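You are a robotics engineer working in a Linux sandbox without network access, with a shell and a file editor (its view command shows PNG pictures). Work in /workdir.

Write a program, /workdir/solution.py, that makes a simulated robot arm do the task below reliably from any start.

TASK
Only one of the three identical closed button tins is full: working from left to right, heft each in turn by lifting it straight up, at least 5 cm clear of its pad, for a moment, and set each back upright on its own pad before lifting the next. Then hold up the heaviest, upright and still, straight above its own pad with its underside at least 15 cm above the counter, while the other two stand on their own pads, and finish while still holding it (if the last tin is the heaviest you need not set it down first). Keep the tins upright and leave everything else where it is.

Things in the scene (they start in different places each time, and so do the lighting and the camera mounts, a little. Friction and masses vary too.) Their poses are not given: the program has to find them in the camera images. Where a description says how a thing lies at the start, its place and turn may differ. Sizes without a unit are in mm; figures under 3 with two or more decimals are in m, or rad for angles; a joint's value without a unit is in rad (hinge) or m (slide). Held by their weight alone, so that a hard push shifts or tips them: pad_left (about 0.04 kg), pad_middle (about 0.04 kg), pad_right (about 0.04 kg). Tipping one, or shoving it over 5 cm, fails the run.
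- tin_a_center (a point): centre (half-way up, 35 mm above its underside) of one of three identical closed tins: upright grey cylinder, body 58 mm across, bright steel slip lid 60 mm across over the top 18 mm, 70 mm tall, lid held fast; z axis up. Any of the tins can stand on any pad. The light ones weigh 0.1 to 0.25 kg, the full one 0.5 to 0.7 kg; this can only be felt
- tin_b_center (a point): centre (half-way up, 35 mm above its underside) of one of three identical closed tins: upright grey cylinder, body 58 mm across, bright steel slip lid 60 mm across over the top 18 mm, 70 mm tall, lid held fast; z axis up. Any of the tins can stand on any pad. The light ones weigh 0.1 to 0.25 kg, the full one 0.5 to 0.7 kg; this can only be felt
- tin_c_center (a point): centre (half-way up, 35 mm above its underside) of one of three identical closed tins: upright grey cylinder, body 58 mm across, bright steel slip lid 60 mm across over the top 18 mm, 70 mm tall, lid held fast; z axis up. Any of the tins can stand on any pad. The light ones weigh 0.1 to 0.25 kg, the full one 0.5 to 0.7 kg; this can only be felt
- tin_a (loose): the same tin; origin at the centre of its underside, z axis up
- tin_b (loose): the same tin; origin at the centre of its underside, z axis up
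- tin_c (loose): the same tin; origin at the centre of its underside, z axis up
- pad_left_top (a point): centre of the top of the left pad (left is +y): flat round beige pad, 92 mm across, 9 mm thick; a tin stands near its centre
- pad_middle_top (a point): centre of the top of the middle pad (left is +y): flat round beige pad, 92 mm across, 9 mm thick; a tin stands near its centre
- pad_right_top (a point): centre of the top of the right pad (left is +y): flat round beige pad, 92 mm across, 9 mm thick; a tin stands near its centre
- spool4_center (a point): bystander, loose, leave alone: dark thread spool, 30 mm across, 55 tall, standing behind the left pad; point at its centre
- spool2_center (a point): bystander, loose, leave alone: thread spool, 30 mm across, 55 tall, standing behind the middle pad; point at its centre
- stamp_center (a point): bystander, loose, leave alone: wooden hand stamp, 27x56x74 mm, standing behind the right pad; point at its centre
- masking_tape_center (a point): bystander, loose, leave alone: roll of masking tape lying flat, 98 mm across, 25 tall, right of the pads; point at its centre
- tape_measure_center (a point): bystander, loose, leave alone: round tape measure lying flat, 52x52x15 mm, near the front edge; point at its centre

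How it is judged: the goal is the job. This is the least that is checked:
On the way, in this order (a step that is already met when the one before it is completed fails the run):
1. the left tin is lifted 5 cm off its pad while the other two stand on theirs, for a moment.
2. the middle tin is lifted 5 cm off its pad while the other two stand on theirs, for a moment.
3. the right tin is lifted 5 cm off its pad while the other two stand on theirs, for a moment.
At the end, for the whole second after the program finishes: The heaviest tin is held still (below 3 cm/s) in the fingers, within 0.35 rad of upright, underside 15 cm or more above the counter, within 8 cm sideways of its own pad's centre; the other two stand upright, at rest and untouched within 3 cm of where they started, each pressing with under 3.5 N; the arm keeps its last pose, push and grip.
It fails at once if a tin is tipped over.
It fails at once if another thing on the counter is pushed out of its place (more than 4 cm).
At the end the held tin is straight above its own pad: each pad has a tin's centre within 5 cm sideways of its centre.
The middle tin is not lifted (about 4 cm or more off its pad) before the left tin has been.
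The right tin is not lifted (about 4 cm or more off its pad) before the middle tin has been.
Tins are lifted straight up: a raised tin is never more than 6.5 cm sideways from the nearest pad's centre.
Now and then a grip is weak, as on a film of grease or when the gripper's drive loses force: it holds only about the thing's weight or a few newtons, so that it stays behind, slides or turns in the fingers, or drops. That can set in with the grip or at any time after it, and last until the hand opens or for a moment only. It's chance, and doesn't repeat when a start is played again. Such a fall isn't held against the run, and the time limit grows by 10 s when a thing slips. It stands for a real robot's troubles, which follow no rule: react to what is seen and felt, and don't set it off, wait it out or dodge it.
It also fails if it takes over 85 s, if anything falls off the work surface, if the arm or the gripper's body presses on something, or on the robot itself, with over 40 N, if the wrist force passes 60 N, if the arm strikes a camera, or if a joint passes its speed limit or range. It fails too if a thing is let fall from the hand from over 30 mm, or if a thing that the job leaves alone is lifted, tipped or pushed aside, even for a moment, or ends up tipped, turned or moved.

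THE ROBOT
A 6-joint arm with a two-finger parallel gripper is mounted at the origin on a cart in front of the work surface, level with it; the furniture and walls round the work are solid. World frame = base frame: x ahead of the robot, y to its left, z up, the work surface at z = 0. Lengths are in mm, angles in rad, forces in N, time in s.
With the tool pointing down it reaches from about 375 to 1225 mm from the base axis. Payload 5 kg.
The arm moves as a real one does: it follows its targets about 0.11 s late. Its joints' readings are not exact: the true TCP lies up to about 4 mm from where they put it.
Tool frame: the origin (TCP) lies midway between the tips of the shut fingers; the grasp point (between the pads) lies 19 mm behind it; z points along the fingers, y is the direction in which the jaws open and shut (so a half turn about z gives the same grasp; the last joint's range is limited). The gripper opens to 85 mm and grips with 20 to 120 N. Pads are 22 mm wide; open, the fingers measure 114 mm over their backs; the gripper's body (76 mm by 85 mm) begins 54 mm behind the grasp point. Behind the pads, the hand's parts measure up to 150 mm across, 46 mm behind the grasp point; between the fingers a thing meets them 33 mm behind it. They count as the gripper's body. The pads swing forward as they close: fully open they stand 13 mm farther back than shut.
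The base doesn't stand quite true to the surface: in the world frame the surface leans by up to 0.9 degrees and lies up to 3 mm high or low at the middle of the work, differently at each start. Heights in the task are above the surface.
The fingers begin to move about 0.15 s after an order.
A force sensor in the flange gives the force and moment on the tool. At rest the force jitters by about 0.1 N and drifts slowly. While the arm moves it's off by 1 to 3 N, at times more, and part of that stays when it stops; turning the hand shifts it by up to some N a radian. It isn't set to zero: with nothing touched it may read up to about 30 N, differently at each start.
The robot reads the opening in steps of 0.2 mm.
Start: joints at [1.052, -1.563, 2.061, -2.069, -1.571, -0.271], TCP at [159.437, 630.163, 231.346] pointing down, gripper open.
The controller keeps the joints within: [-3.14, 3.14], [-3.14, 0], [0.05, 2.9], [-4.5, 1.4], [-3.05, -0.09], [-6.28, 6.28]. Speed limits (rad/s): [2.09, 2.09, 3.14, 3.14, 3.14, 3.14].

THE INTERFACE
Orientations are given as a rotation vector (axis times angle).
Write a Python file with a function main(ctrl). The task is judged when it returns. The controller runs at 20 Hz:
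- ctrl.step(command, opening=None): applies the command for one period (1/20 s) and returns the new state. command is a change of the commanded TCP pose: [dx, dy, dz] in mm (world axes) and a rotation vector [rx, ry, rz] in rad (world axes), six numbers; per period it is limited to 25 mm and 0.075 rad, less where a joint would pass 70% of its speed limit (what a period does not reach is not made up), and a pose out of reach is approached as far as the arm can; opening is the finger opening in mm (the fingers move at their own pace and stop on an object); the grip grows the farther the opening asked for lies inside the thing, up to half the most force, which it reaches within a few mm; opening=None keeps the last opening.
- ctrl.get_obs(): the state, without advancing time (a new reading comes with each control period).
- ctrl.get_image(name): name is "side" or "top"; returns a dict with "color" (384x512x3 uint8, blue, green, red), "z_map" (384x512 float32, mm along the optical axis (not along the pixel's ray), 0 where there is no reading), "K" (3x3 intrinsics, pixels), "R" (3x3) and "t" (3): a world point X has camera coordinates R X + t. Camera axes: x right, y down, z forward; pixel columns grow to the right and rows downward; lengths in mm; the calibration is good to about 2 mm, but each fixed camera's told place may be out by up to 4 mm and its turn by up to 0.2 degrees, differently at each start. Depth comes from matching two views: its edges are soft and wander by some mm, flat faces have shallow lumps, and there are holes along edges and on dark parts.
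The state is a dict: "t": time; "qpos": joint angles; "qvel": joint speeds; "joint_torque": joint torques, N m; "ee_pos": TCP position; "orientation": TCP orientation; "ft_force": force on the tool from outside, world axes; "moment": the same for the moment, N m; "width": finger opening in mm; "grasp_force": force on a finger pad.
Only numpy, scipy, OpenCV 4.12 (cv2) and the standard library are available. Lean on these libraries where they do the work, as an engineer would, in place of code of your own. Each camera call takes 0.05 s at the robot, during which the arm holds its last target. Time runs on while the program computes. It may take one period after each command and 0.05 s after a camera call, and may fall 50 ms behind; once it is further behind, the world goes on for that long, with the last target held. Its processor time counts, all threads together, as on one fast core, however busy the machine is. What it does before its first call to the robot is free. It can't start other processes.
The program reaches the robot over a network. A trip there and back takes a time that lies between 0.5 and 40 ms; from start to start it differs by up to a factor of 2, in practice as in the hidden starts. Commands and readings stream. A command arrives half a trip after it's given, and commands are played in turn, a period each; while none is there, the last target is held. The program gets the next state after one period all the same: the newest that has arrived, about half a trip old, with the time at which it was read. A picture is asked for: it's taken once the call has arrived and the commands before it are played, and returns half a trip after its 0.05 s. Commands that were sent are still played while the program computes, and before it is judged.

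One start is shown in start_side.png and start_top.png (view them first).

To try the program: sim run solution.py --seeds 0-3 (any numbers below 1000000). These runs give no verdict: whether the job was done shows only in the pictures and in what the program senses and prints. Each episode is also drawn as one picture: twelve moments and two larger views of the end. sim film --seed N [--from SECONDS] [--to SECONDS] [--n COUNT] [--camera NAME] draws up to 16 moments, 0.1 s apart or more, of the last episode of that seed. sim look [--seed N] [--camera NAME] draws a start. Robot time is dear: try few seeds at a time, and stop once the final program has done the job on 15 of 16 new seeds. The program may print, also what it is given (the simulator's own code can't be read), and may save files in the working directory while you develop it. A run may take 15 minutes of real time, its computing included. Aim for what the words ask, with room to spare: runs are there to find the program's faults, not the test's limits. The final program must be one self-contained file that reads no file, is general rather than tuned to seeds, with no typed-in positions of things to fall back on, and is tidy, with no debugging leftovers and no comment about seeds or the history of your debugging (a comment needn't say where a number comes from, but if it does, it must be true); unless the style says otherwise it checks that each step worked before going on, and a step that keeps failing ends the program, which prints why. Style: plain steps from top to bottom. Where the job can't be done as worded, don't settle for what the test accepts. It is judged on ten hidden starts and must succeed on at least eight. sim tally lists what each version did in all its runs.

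View /workdir/start_side.png

View /workdir/start_top.png

```bash
cd /workdir; ls -la; sim --help; sim run --help; python3 -c "import matplotlib; print(1)"; nproc
```

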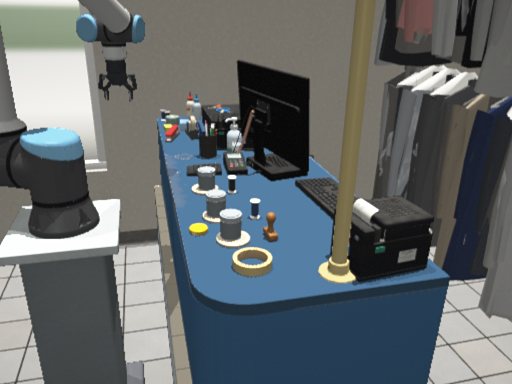

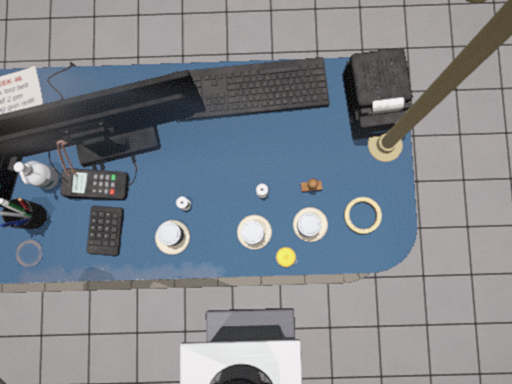

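```text
total 564
drwxr-xr-x  3 agent agent   4096 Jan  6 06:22 .
drwxr-xr-x 23 root  root    4096 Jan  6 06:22 ..
drwxr-xr-x  2 agent agent   4096 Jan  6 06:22 pics
-rw-r--r--  1 agent agent 247735 Jan  1  1970 start_side.png
-rw-r--r--  1 agent agent 313328 Jan  1  1970 start_top.png
usage: sim [-h] {run,look,film,tally} ...

positional arguments:
  {run,look,film,tally}

options:
  -h, --help            show this help message and exit
usage: sim run [-h] [--seeds SEEDS] [--film] program

positional arguments:
  program

options:
  -h, --help     show this help message and exit
  --seeds SEEDS
  --film
4
Traceback (most recent call last):
  File "<string>", line 1, in <module>
    import matplotlib; print(1)
    ^^^^^^^^^^^^^^^^^
ModuleNotFoundError: No module named 'matplotlib'
```

```bash
cd /workdir; mkdir -p dev; cat > dev/cap.py <<'E'
import numpy as np, pickle, time
def main(ctrl):
    o=ctrl.get_obs(); print(o)
    d={n:[ctrl.get_image(n) for _ in range(3)] for n in("top","side")}
    d['obs']=o
    pickle.dump(d,open('/workdir/dev/cap_%d.pkl'%(time.time()*1000),'wb'))
    for n in ("top","side"):
        i=d[n][0]; print(n,i['K'],i['R'],-i['R'].T@i['t'])
E
sim run dev/cap.py --seeds 0-3; ls dev pics; sim look --help; sim film --help
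```

```text
seed 0: ran (1.62 s)
  peaks (forces smoothed over 0.04 s; joint_speed as a share of its limit): {'wrist_N': 0.03, 'joint_speed': 0.0}
  printed:
    {'t': 0.0, 'qpos': array([ 1.05199798, -1.5633009 ,  2.06120372, -2.06879934, -1.57079935,
           -0.27100506]), 'qvel': array([ 1.76210508e-03, -1.18548681e-03, -4.09557435e-03, -1.49518817e-03,
           -3.83926974e-03, -5.83789061e-05]), 'joint_torque': array([ 5.71249868e-02, -4.26315444e+01, -4.12200675e+01, -4.11752125e+00,
           -8.94169102e-03,  8.98858481e-03]), 'ee_pos': array([159.43732461, 630.16073696, 231.34432085]), 'orientation': array([-2.47891094e+00, -1.92986603e+00, -1.47342037e-04]), 'ft_force': array([  6.55478923,  12.33183172, -20.63881891]), 'moment': array([ 0.32183783, -0.39903808, -0.13560707]), 'grasp_force': 0.0, 'width': 85.47}
    top [[503.81092319   0.         260.7983377 ]
     [  0.         503.81092319 195.42639328]
     [  0.           0.           1.        ]] [[ 0.00405863 -0.999973   -0.00612634]
     [-0.99072072 -0.00318864 -0.13587597]
     [ 0.13585277  0.00662096 -0.99070691]] [ 372.39848071  -73.24604706 1366.88913065]
    side [[449.29893401   0.         256.6263767 ]
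     [  0.         449.29893401 193.02743632]
     [  0.           0.           1.        ]] [[ 0.96644814 -0.25586751 -0.02257914]
     [-0.12222443 -0.38077748 -0.91655316]
     [ 0.22591854  0.88856082 -0.39927495]] [  239.05554711 -1253.60287767   590.04828412]
seed 1: ran (1.62 s)
  peaks (forces smoothed over 0.04 s; joint_speed as a share of its limit): {'wrist_N': 0.02, 'joint_speed': 0.0}
  printed:
    {'t': 0.0, 'qpos': array([ 1.05200028, -1.56329865,  2.06120039, -2.06880179, -1.57079867,
           -0.27099889]), 'qvel': array([-0.0007208 ,  0.0005682 , -0.00366429,  0.00020353,  0.00277097,
            0.00347149]), 'joint_torque': array([-6.61848676e-01, -4.16200386e+01, -4.15212409e+01, -4.14281746e+00,
            3.99093092e-03,  2.10308678e-02]), 'ee_pos': array([159.43703671, 630.16354209, 231.34527413]), 'orientation': array([-2.47891311e+00, -1.92986003e+00, -1.52056578e-04]), 'ft_force': array([  1.76279407, -11.94628676,  -5.32712473]), 'moment': array([-0.13239871,  0.03993864, -0.12453082]), 'grasp_force': 0.0, 'width': 85.47}
    top [[503.81092319   0.         260.7983377 ]
     [  0.         503.81092319 195.42639328]
     [  0.           0.           1.        ]] [[-0.01919561 -0.99979195  0.00689889]
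     [-0.9948865   0.01841619 -0.09930604]
     [ 0.09915833 -0.00876986 -0.99503302]] [ 391.21110165  -72.1611666  1363.00406847]
    side [[449.29893401   0.         256.6263767 ]
     [  0.         449.29893401 193.02743632]
     [  0.           0.           1.        ]] [[ 0.97039603 -0.24056195 -0.02148249]
     [-0.12461782 -0.42252252 -0.89774446]
     [ 0.20688632  0.87384476 -0.43999248]] [  264.1633804  -1242.92472195   624.34589738]
seed 2: ran (1.62 s)
  peaks (forces smoothed over 0.04 s; joint_speed as a share of its limit): {'wrist_N': 0.03, 'joint_speed': 0.0}
  printed:
    {'t': 0.0, 'qpos': array([ 1.05200361, -1.56329862,  2.06120177, -2.06879948, -1.57080138,
           -0.27099699]), 'qvel': array([-0.00094922, -0.00158653,  0.00244048,  0.001287  ,  0.0023683 ,
           -0.00296904]), 'joint_torque': array([ 2.30580399e-01, -4.29196718e+01, -4.11475656e+01, -4.11133700e+00,
           -3.74619048e-03, -1.63533177e-02]), 'ee_pos': array([159.43490073, 630.16243086, 231.34411631]), 'orientation': array([-2.47891482e+00, -1.92986421e+00, -1.48265022e-04]), 'ft_force': array([ -0.49246701,  -4.39607182, -17.76223846]), 'moment': array([ 0.12696343,  0.25350078, -0.06542756]), 'grasp_force': 0.0, 'width': 85.47}
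    top [[503.81092319   0.         260.7983377 ]
     [  0.         503.81092319 195.42639328]
     [  0.           0.           1.        ]] [[-0.02888164 -0.99944485 -0.01660845]
     [-0.99056648  0.03084381 -0.13351669]
     [ 0.13395484  0.01259559 -0.99090739]] [ 355.15050161  -94.28557986 1386.65032955]
    side [[449.29893401   0.         256.6263767 ]
     [  0.         449.29893401 193.02743632]
     [  0.           0.           1.        ]] [[ 0.96957164 -0.24421214 -0.01706627]
     [-0.11140507 -0.37807491 -0.91904748]
     [ 0.21799023  0.89298365 -0.39377718]] [  259.35047365 -1256.04682065   601.20907955]
seed 3: ran (1.61 s)
  peaks (forces smoothed over 0.04 s; joint_speed as a share of its limit): {'wrist_N': 0.02, 'joint_speed': 0.0}
  printed:
    {'t': 0.0, 'qpos': array([ 1.05200129, -1.56329893,  2.06119938, -2.06879973, -1.57079556,
           -0.27100017]), 'qvel': array([-0.00170198,  0.00180701,  0.00078021,  0.00170204, -0.00058869,
           -0.00188994]), 'joint_torque': array([ 8.13069277e-01, -4.30091078e+01, -4.11330339e+01, -4.08400129e+00,
            3.50671298e-02, -3.12478561e-03]), 'ee_pos': array([159.43559697, 630.16411785, 231.34583387]), 'orientation': array([-2.47890885e+00, -1.92986128e+00, -1.49087391e-04]), 'ft_force': array([5.8784561 , 0.11359919, 0.81702562]), 'moment': array([ 0.00297993, -0.07749698, -0.03963666]), 'grasp_force': 0.0, 'width': 85.47}
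    top [[503.81092319   0.         260.7983377 ]
     [  0.         503.81092319 195.42639328]
     [  0.           0.           1.        ]] [[-0.01240062 -0.99987577 -0.00972981]
     [-0.99093835  0.01359012 -0.13362819]
     [ 0.13374382  0.00798457 -0.99098377]] [ 353.73629596  -86.36121391 1378.12384135]
    side [[449.29893401   0.         256.6263767 ]
     [  0.         449.29893401 193.02743632]
     [  0.           0.           1.        ]] [[ 0.96975846 -0.24085282  0.03947713]
     [-0.06428202 -0.40808719 -0.91067704]
     [ 0.23544925  0.8805991  -0.41122851]] [  229.56112328 -1255.6815457    599.09650913]
4 run
dev:
cap.py
cap_1799216574695.pkl
cap_1799216574749.pkl
cap_1799216574973.pkl
cap_1799216575559.pkl

pics:
usage: sim look [-h] [--seed SEED] [--camera CAMERA]

options:
  -h, --help       show this help message and exit
  --seed SEED
  --camera CAMERA
usage: sim film [-h] [--seed SEED] [--from START] [--to STOP] [--n N]
                [--camera CAMERA]

options:
  -h, --help       show this help message and exit
  --seed SEED
  --from START
  --to STOP
  --n N
  --camera CAMERA
```

```bash
cd /workdir; cat > dev/v.py <<'E'
import numpy as np,pickle,glob,cv2
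def cloud(i):
    z=i['z_map'];v,u=np.indices(z.shape);K=i['K']
    c=np.stack([(u-K[0,2])/K[0,0]*z,(v-K[1,2])/K[1,1]*z,z],-1)
    return (c-i['t'])@i['R']
for n in("top","side"):
  rows=[]
  for f in sorted(glob.glob('dev/cap_*.pkl')):
    d=pickle.load(open(f,'rb'));i=d[n][0];P=cloud(i)
    h=cv2.applyColorMap(np.clip((P[...,2]+10)*2.5,0,255).astype('u1'),cv2.COLORMAP_TURBO);h[i['z_map']==0]=0
    s=(slice(170,290),slice(130,400)) if n=="top" else (slice(150,270),slice(150,300))
    k=3 if n=='top' else 3.5
    rows.append(np.hstack([cv2.resize(a[s],None,fx=k,fy=k,interpolation=cv2.INTER_NEAREST) for a in(i['color'],h)]))
    print(np.std((d[n][0]['z_map']-d[n][1]['z_map'])[s][(d[n][0]['z_map']*d[n][1]['z_map'])[s]>0]))
  cv2.imwrite(f'dev/{n}.png',np.vstack(rows))
E
python3 dev/v.py
```

View /workdir/dev/top.png

View /workdir/dev/side.png

```text
4.985963
6.322066
5.4060855
5.5770497
9.211007
8.8091545
8.339578
8.834691
```

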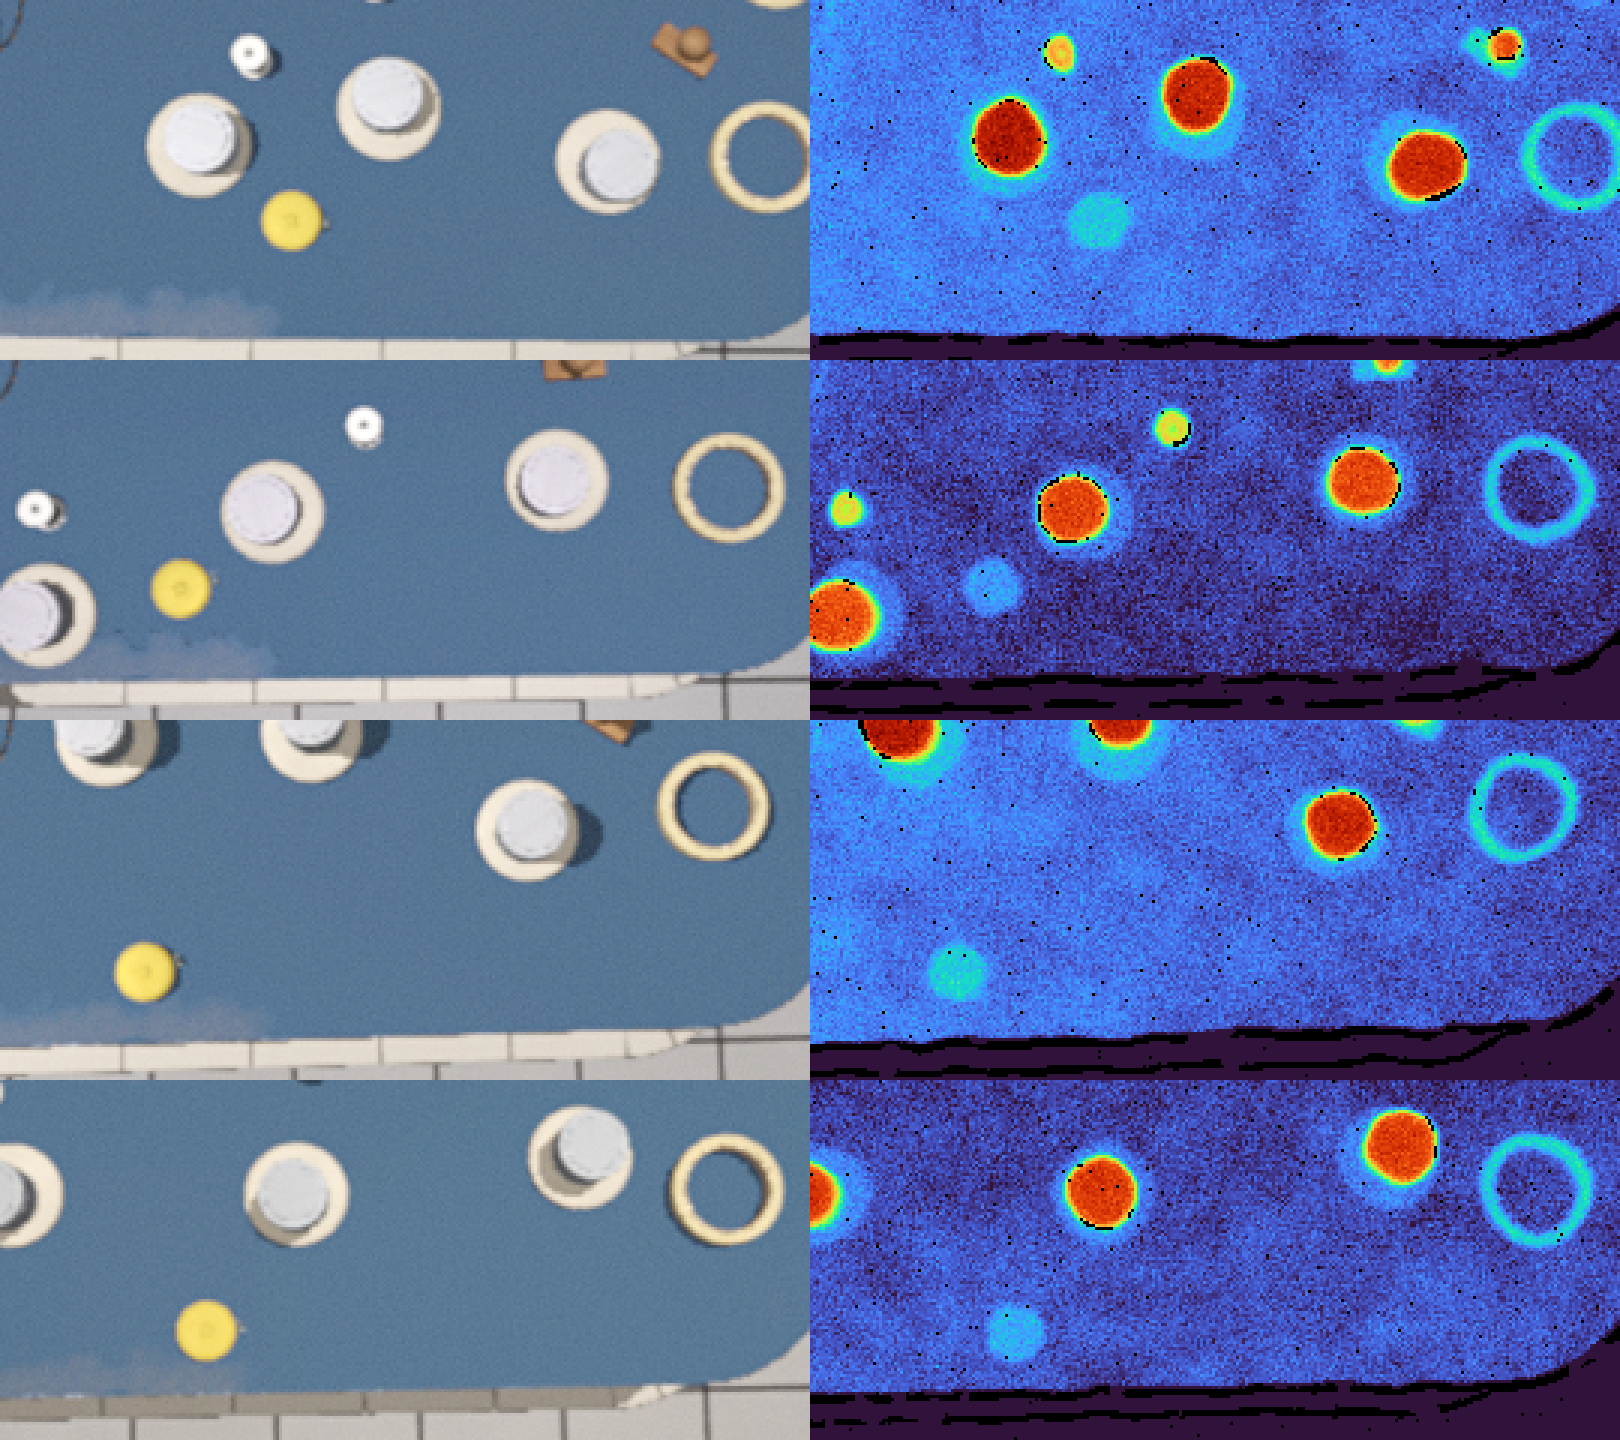

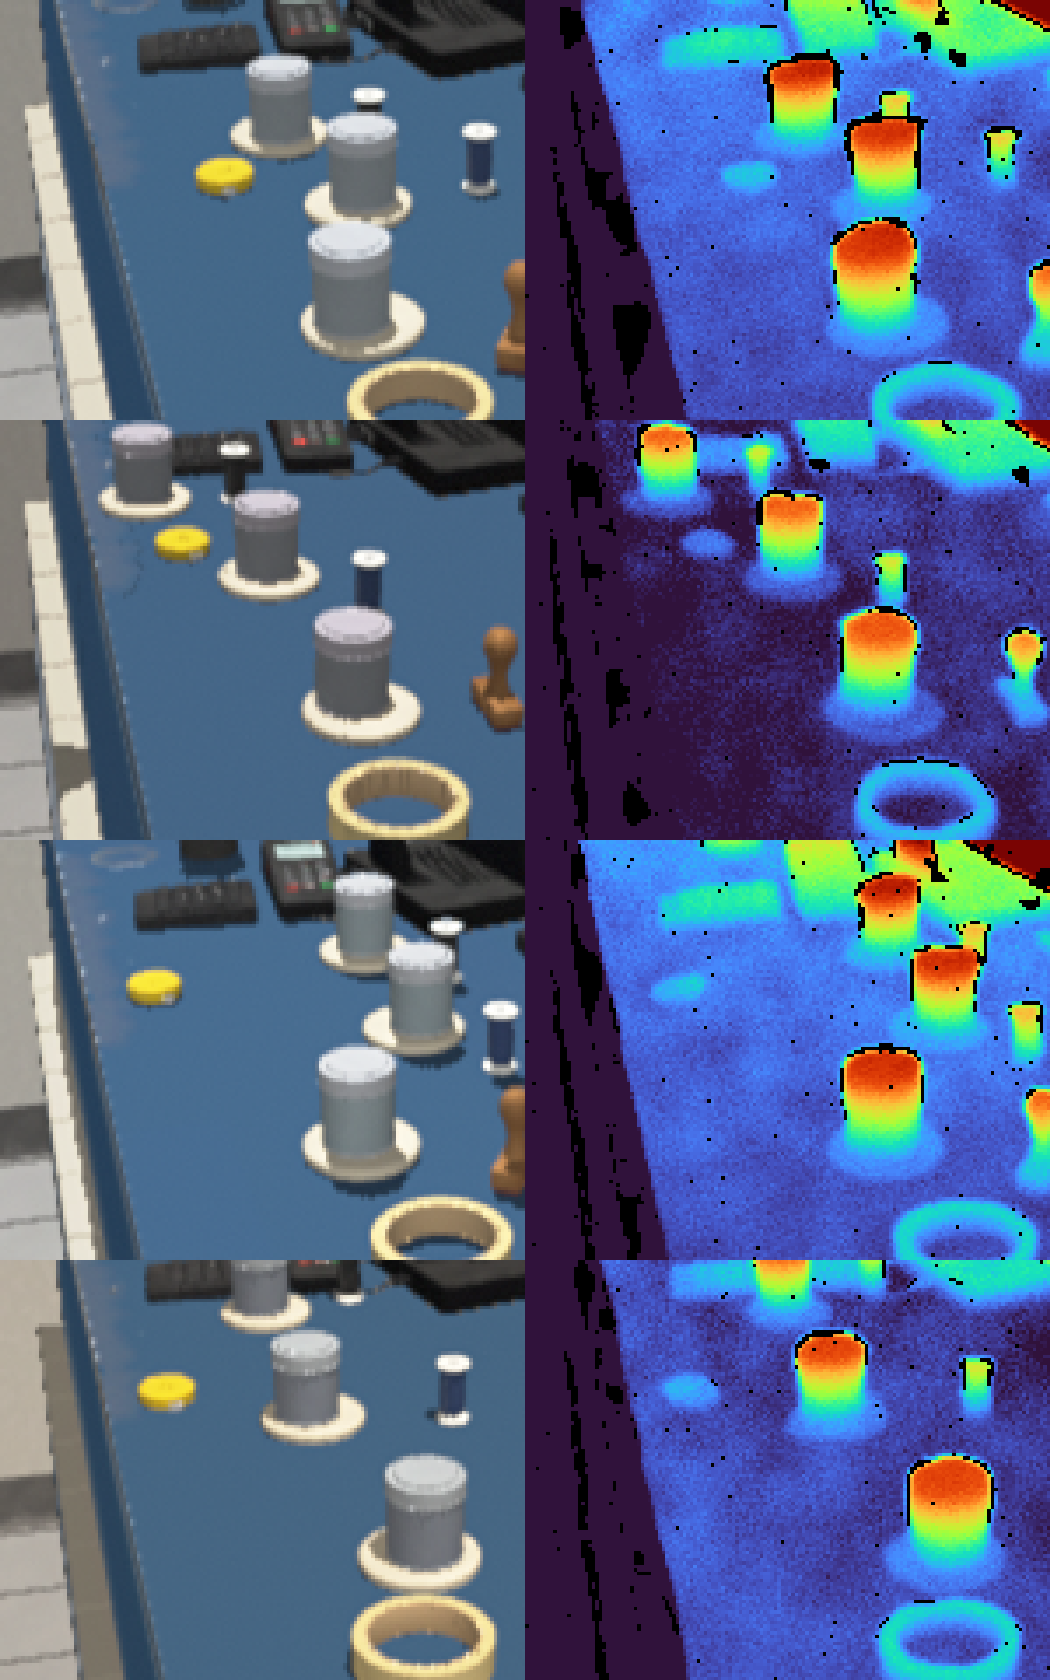

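```bash
cd /workdir; cat > dev/per.py <<'E'
import numpy as np,cv2
from scipy import ndimage, optimize
def cloud(i):
    z=i['z_map'].astype(float);z[z==0]=np.nan;v,u=np.indices(z.shape);K=i['K']
    c=np.stack([(u-K[0,2])/K[0,0]*z,(v-K[1,2])/K[1,1]*z,z],-1)
    return (c-i['t'])@i['R']
def merge(ims):
    z=np.stack([i['z_map'] for i in ims]);n=(z>0).sum(0)
    return dict(ims[0],z_map=z.sum(0)/np.maximum(n,1),color=np.mean([i['color'] for i in ims],0).astype('f4'))
def plane(P,box=None):
    p=P[::3,::3].reshape(-1,3);p=p[(np.abs(p[:,2])<20)&(p[:,0]>380)&(p[:,0]<800)&(np.abs(p[:,1]+50)<400)]
    A=np.c_[p[:,:2],np.ones(len(p))];k=np.ones(len(p),bool)
    for tol in(10,6,4,4,4):
        c=np.linalg.lstsq(A[k],p[k,2],rcond=None)[0];k=np.abs(A@c-p[:,2])<tol
    return c
def lids(i):
    P=cloud(i);c=plane(P);H=P[...,2]-P[...,:2]@c[:2]-c[2]
    m=ndimage.binary_fill_holes((H>62)&(H<92));m=ndimage.binary_opening(m,iterations=2)
    L,n=ndimage.label(m);out=[]
    for k,s in enumerate(ndimage.find_objects(L),1):
        mk=L[s]==k;p=P[s][mk];h=H[s][mk];ok=np.isfinite(h);p=p[ok];h=h[ok]
        d=np.nanmedian(i['z_map'][s][mk]);D=2*np.sqrt(mk.sum()/np.pi)*d/i['K'][0,0]
        if D>40: out.append((np.r_[p[:,:2].mean(0),np.median(p[:,2])],D,np.median(h),h.std(),np.sqrt(np.linalg.eigvalsh(np.cov(p[:,:2].T)))*4))
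    return out,c
def proj(i,X):
    c=X@i['R'].T+i['t'];return c[...,:2]/c[...,2:]*i['K'][0,0]+i['K'][:2,2]
def rim(i,p):
    a=np.linspace(0,2*np.pi,48,endpoint=False);d=np.c_[np.cos(a),np.sin(a),0*a]
    g=np.arange(-6,6.1,.5);G=np.stack(np.meshgrid(g,g,[0]),-1).reshape(-1,3)
    def s(r):
        uv=proj(i,p+G[:,None]+r*d).astype('f4');return cv2.remap(i['color'].astype('f4'),uv[...,0],uv[...,1],cv2.INTER_LINEAR)
    sc=np.sqrt(np.linalg.norm(s(28)-s(32),axis=-1)).mean(1)
    return p+G[sc.argmax()]
def sidefit(i,p):
    P=cloud(i).reshape(-1,3);q=P[(np.hypot(*(P[:,:2]-p[:2]).T)<45)&(P[:,2]>p[2]-45)&(P[:,2]<p[2]-14)]
    r=optimize.least_squares(lambda c:np.hypot(*(q[:,:2]-c).T)-29.3,p[:2],loss='soft_l1',f_scale=1.5)
    t=P[(np.hypot(*(P[:,:2]-r.x).T)<20)&(np.abs(P[:,2]-p[2])<20)]
    return np.r_[r.x,np.median(t[:,2])],len(q)
if __name__=="__main__":
  import glob,pickle
  np.set_printoptions(precision=1,suppress=True)
  for f in sorted(glob.glob('dev/cap_*.pkl')):
    d=pickle.load(open(f,'rb'));t=merge(d['top']);s=merge(d['side'])
    o,c=lids(t);c2=plane(cloud(s));print('planes',c[:2]*1000,c2[:2]*1000,c@[550,0,1],c2@[550,0,1])
    for x in o:
        print(x[0],np.array(x[1:4]),x[4],end=' ')
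        if 50<x[1]<70:
            r=rim(t,x[0]);q,n=sidefit(s,x[0]);print('rim',r-x[0],'side',q-r,n,end='')
        print()
    P=cloud(t);m=(P[...,0]>300)&(P[...,0]<700)&(P[...,2]>100)&(P[...,1]>-400)
    p=P[m]
    for y in range(-400,700,100):
        k=(p[:,1]>y)&(p[:,1]<y+100)
        if k.any():print('   y',y,'minx',p[k,0].min().round(),'maxz',p[k,2].max().round(),end=';')
    print()
E
python3 dev/per.py
```

```text
planes [-0.6  7.8] [-7.1 10.3] 4.560588098119279 1.4510903494092444
[534.1 -58.1  81.4] [56.8 77.3  3.7] [55.1 59.8] rim [ 2. -1.  0.] side [-6.5  0.5 -2.3] 177
[506.8 557.1  82.2] [73.7 73.3 18. ] [71.7 93.8] 
[495.1 101.6  84.4] [58.4 79.   4.4] [55.8 61.8] rim [ 1.5 -1.   0. ] side [-5.4  3.  -4.6] 163
[ 474.3 -254.8   80.4] [56.3 77.8  3.7] [52.2 61.2] rim [ 0.5 -4.   0. ] side [-4.7  0.5 -0.9] 246
   y -400 minx 652.0 maxz 841.0;   y 200 minx 661.0 maxz 398.0;   y 300 minx 650.0 maxz 401.0;   y 400 minx 588.0 maxz 402.0;   y 500 minx 470.0 maxz 305.0;   y 600 minx 620.0 maxz 113.0;
planes [13.7  1.9] [14.8  2.1] -2.1407842519354157 -6.048576550923093
[498.5 556.5  69.9] [78.2 71.6 20. ] [74.9 92.3] 
[ 490.8 -213.7   74.9] [55.  78.2  4.2] [53.3 57.3] rim [ 0.5 -2.   0. ] side [ 1.7  2.9 -3.4] 227
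[468.5  38.1  74.5] [55.4 77.7  4.3] [54.1 56.8] rim [2. 2. 0.] side [ 0.1  1.6 -5.6] 165
[380.1 242.1  73.3] [58.4 77.3  4.4] [55.5 60.8] rim [-0.5  2.   0. ] side [ 3.6  2.1 -5.2] 134
[74.2 -7.  65.4] [42.2 74.1  8.1] [ 22.2 109.5] 
   y -400 minx 639.0 maxz 837.0;   y 200 minx 657.0 maxz 394.0;   y 300 minx 644.0 maxz 394.0;   y 400 minx 584.0 maxz 394.0;   y 500 minx 462.0 maxz 292.0;   y 600 minx 642.0 maxz 100.0;
planes [ 4.9 11.2] [ 6.7 13.4] 3.7824961662225327 3.1399410995953585
[609.7  -5.3  81.6] [54.5 77.6  4. ] [52.6 56.8] rim [ 1. -1.  0.] side [-3.1  1.7 -1.4] 157
[604.8 188.3  84.3] [57.3 78.2  4.2] [55.  60.6] rim [ 2.5 -0.5  0. ] side [-5.5  1.1 -2.2] 123
[ 504.9 -195.9   79.8] [56.4 78.4  4.4] [54.1 59.4] rim [ 0.5 -2.   0. ] side [-2.8 -0.1 -0.8] 227
[504.2 560.7  82.3] [74.8 72.6 18.1] [71.6 96. ] 
   y -400 minx 648.0 maxz 831.0;   y 200 minx 661.0 maxz 400.0;   y 300 minx 649.0 maxz 402.0;   y 400 minx 592.0 maxz 402.0;   y 500 minx 467.0 maxz 292.0;   y 600 minx 638.0 maxz 104.0;
planes [-12.6   0.7] [-12.1  -1.7] -2.754777822019191 -3.5366897436693803
[ 527.1 -253.3   76. ] [57.7 78.7  4.5] [57.1 59. ] rim [ 1.5 -1.5  0. ] side [ 4.3 -7.1 -0.5] 233
[491.5   3.4  76.7] [55.9 78.7  4.6] [54.6 57.8] rim [-0.5  0.   0. ] side [ 5.3 -3.4 -0.8] 166
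[496.  262.3  77. ] [57.4 78.9  4.3] [54.5 60.9] rim [-0.5  1.5  0. ] side [ 4.6 -5.  -5.5] 133
   y -400 minx 653.0 maxz 826.0;   y 200 minx 671.0 maxz 388.0;   y 300 minx 647.0 maxz 390.0;   y 400 minx 633.0 maxz 390.0;   y 500 minx 467.0 maxz 248.0;
```

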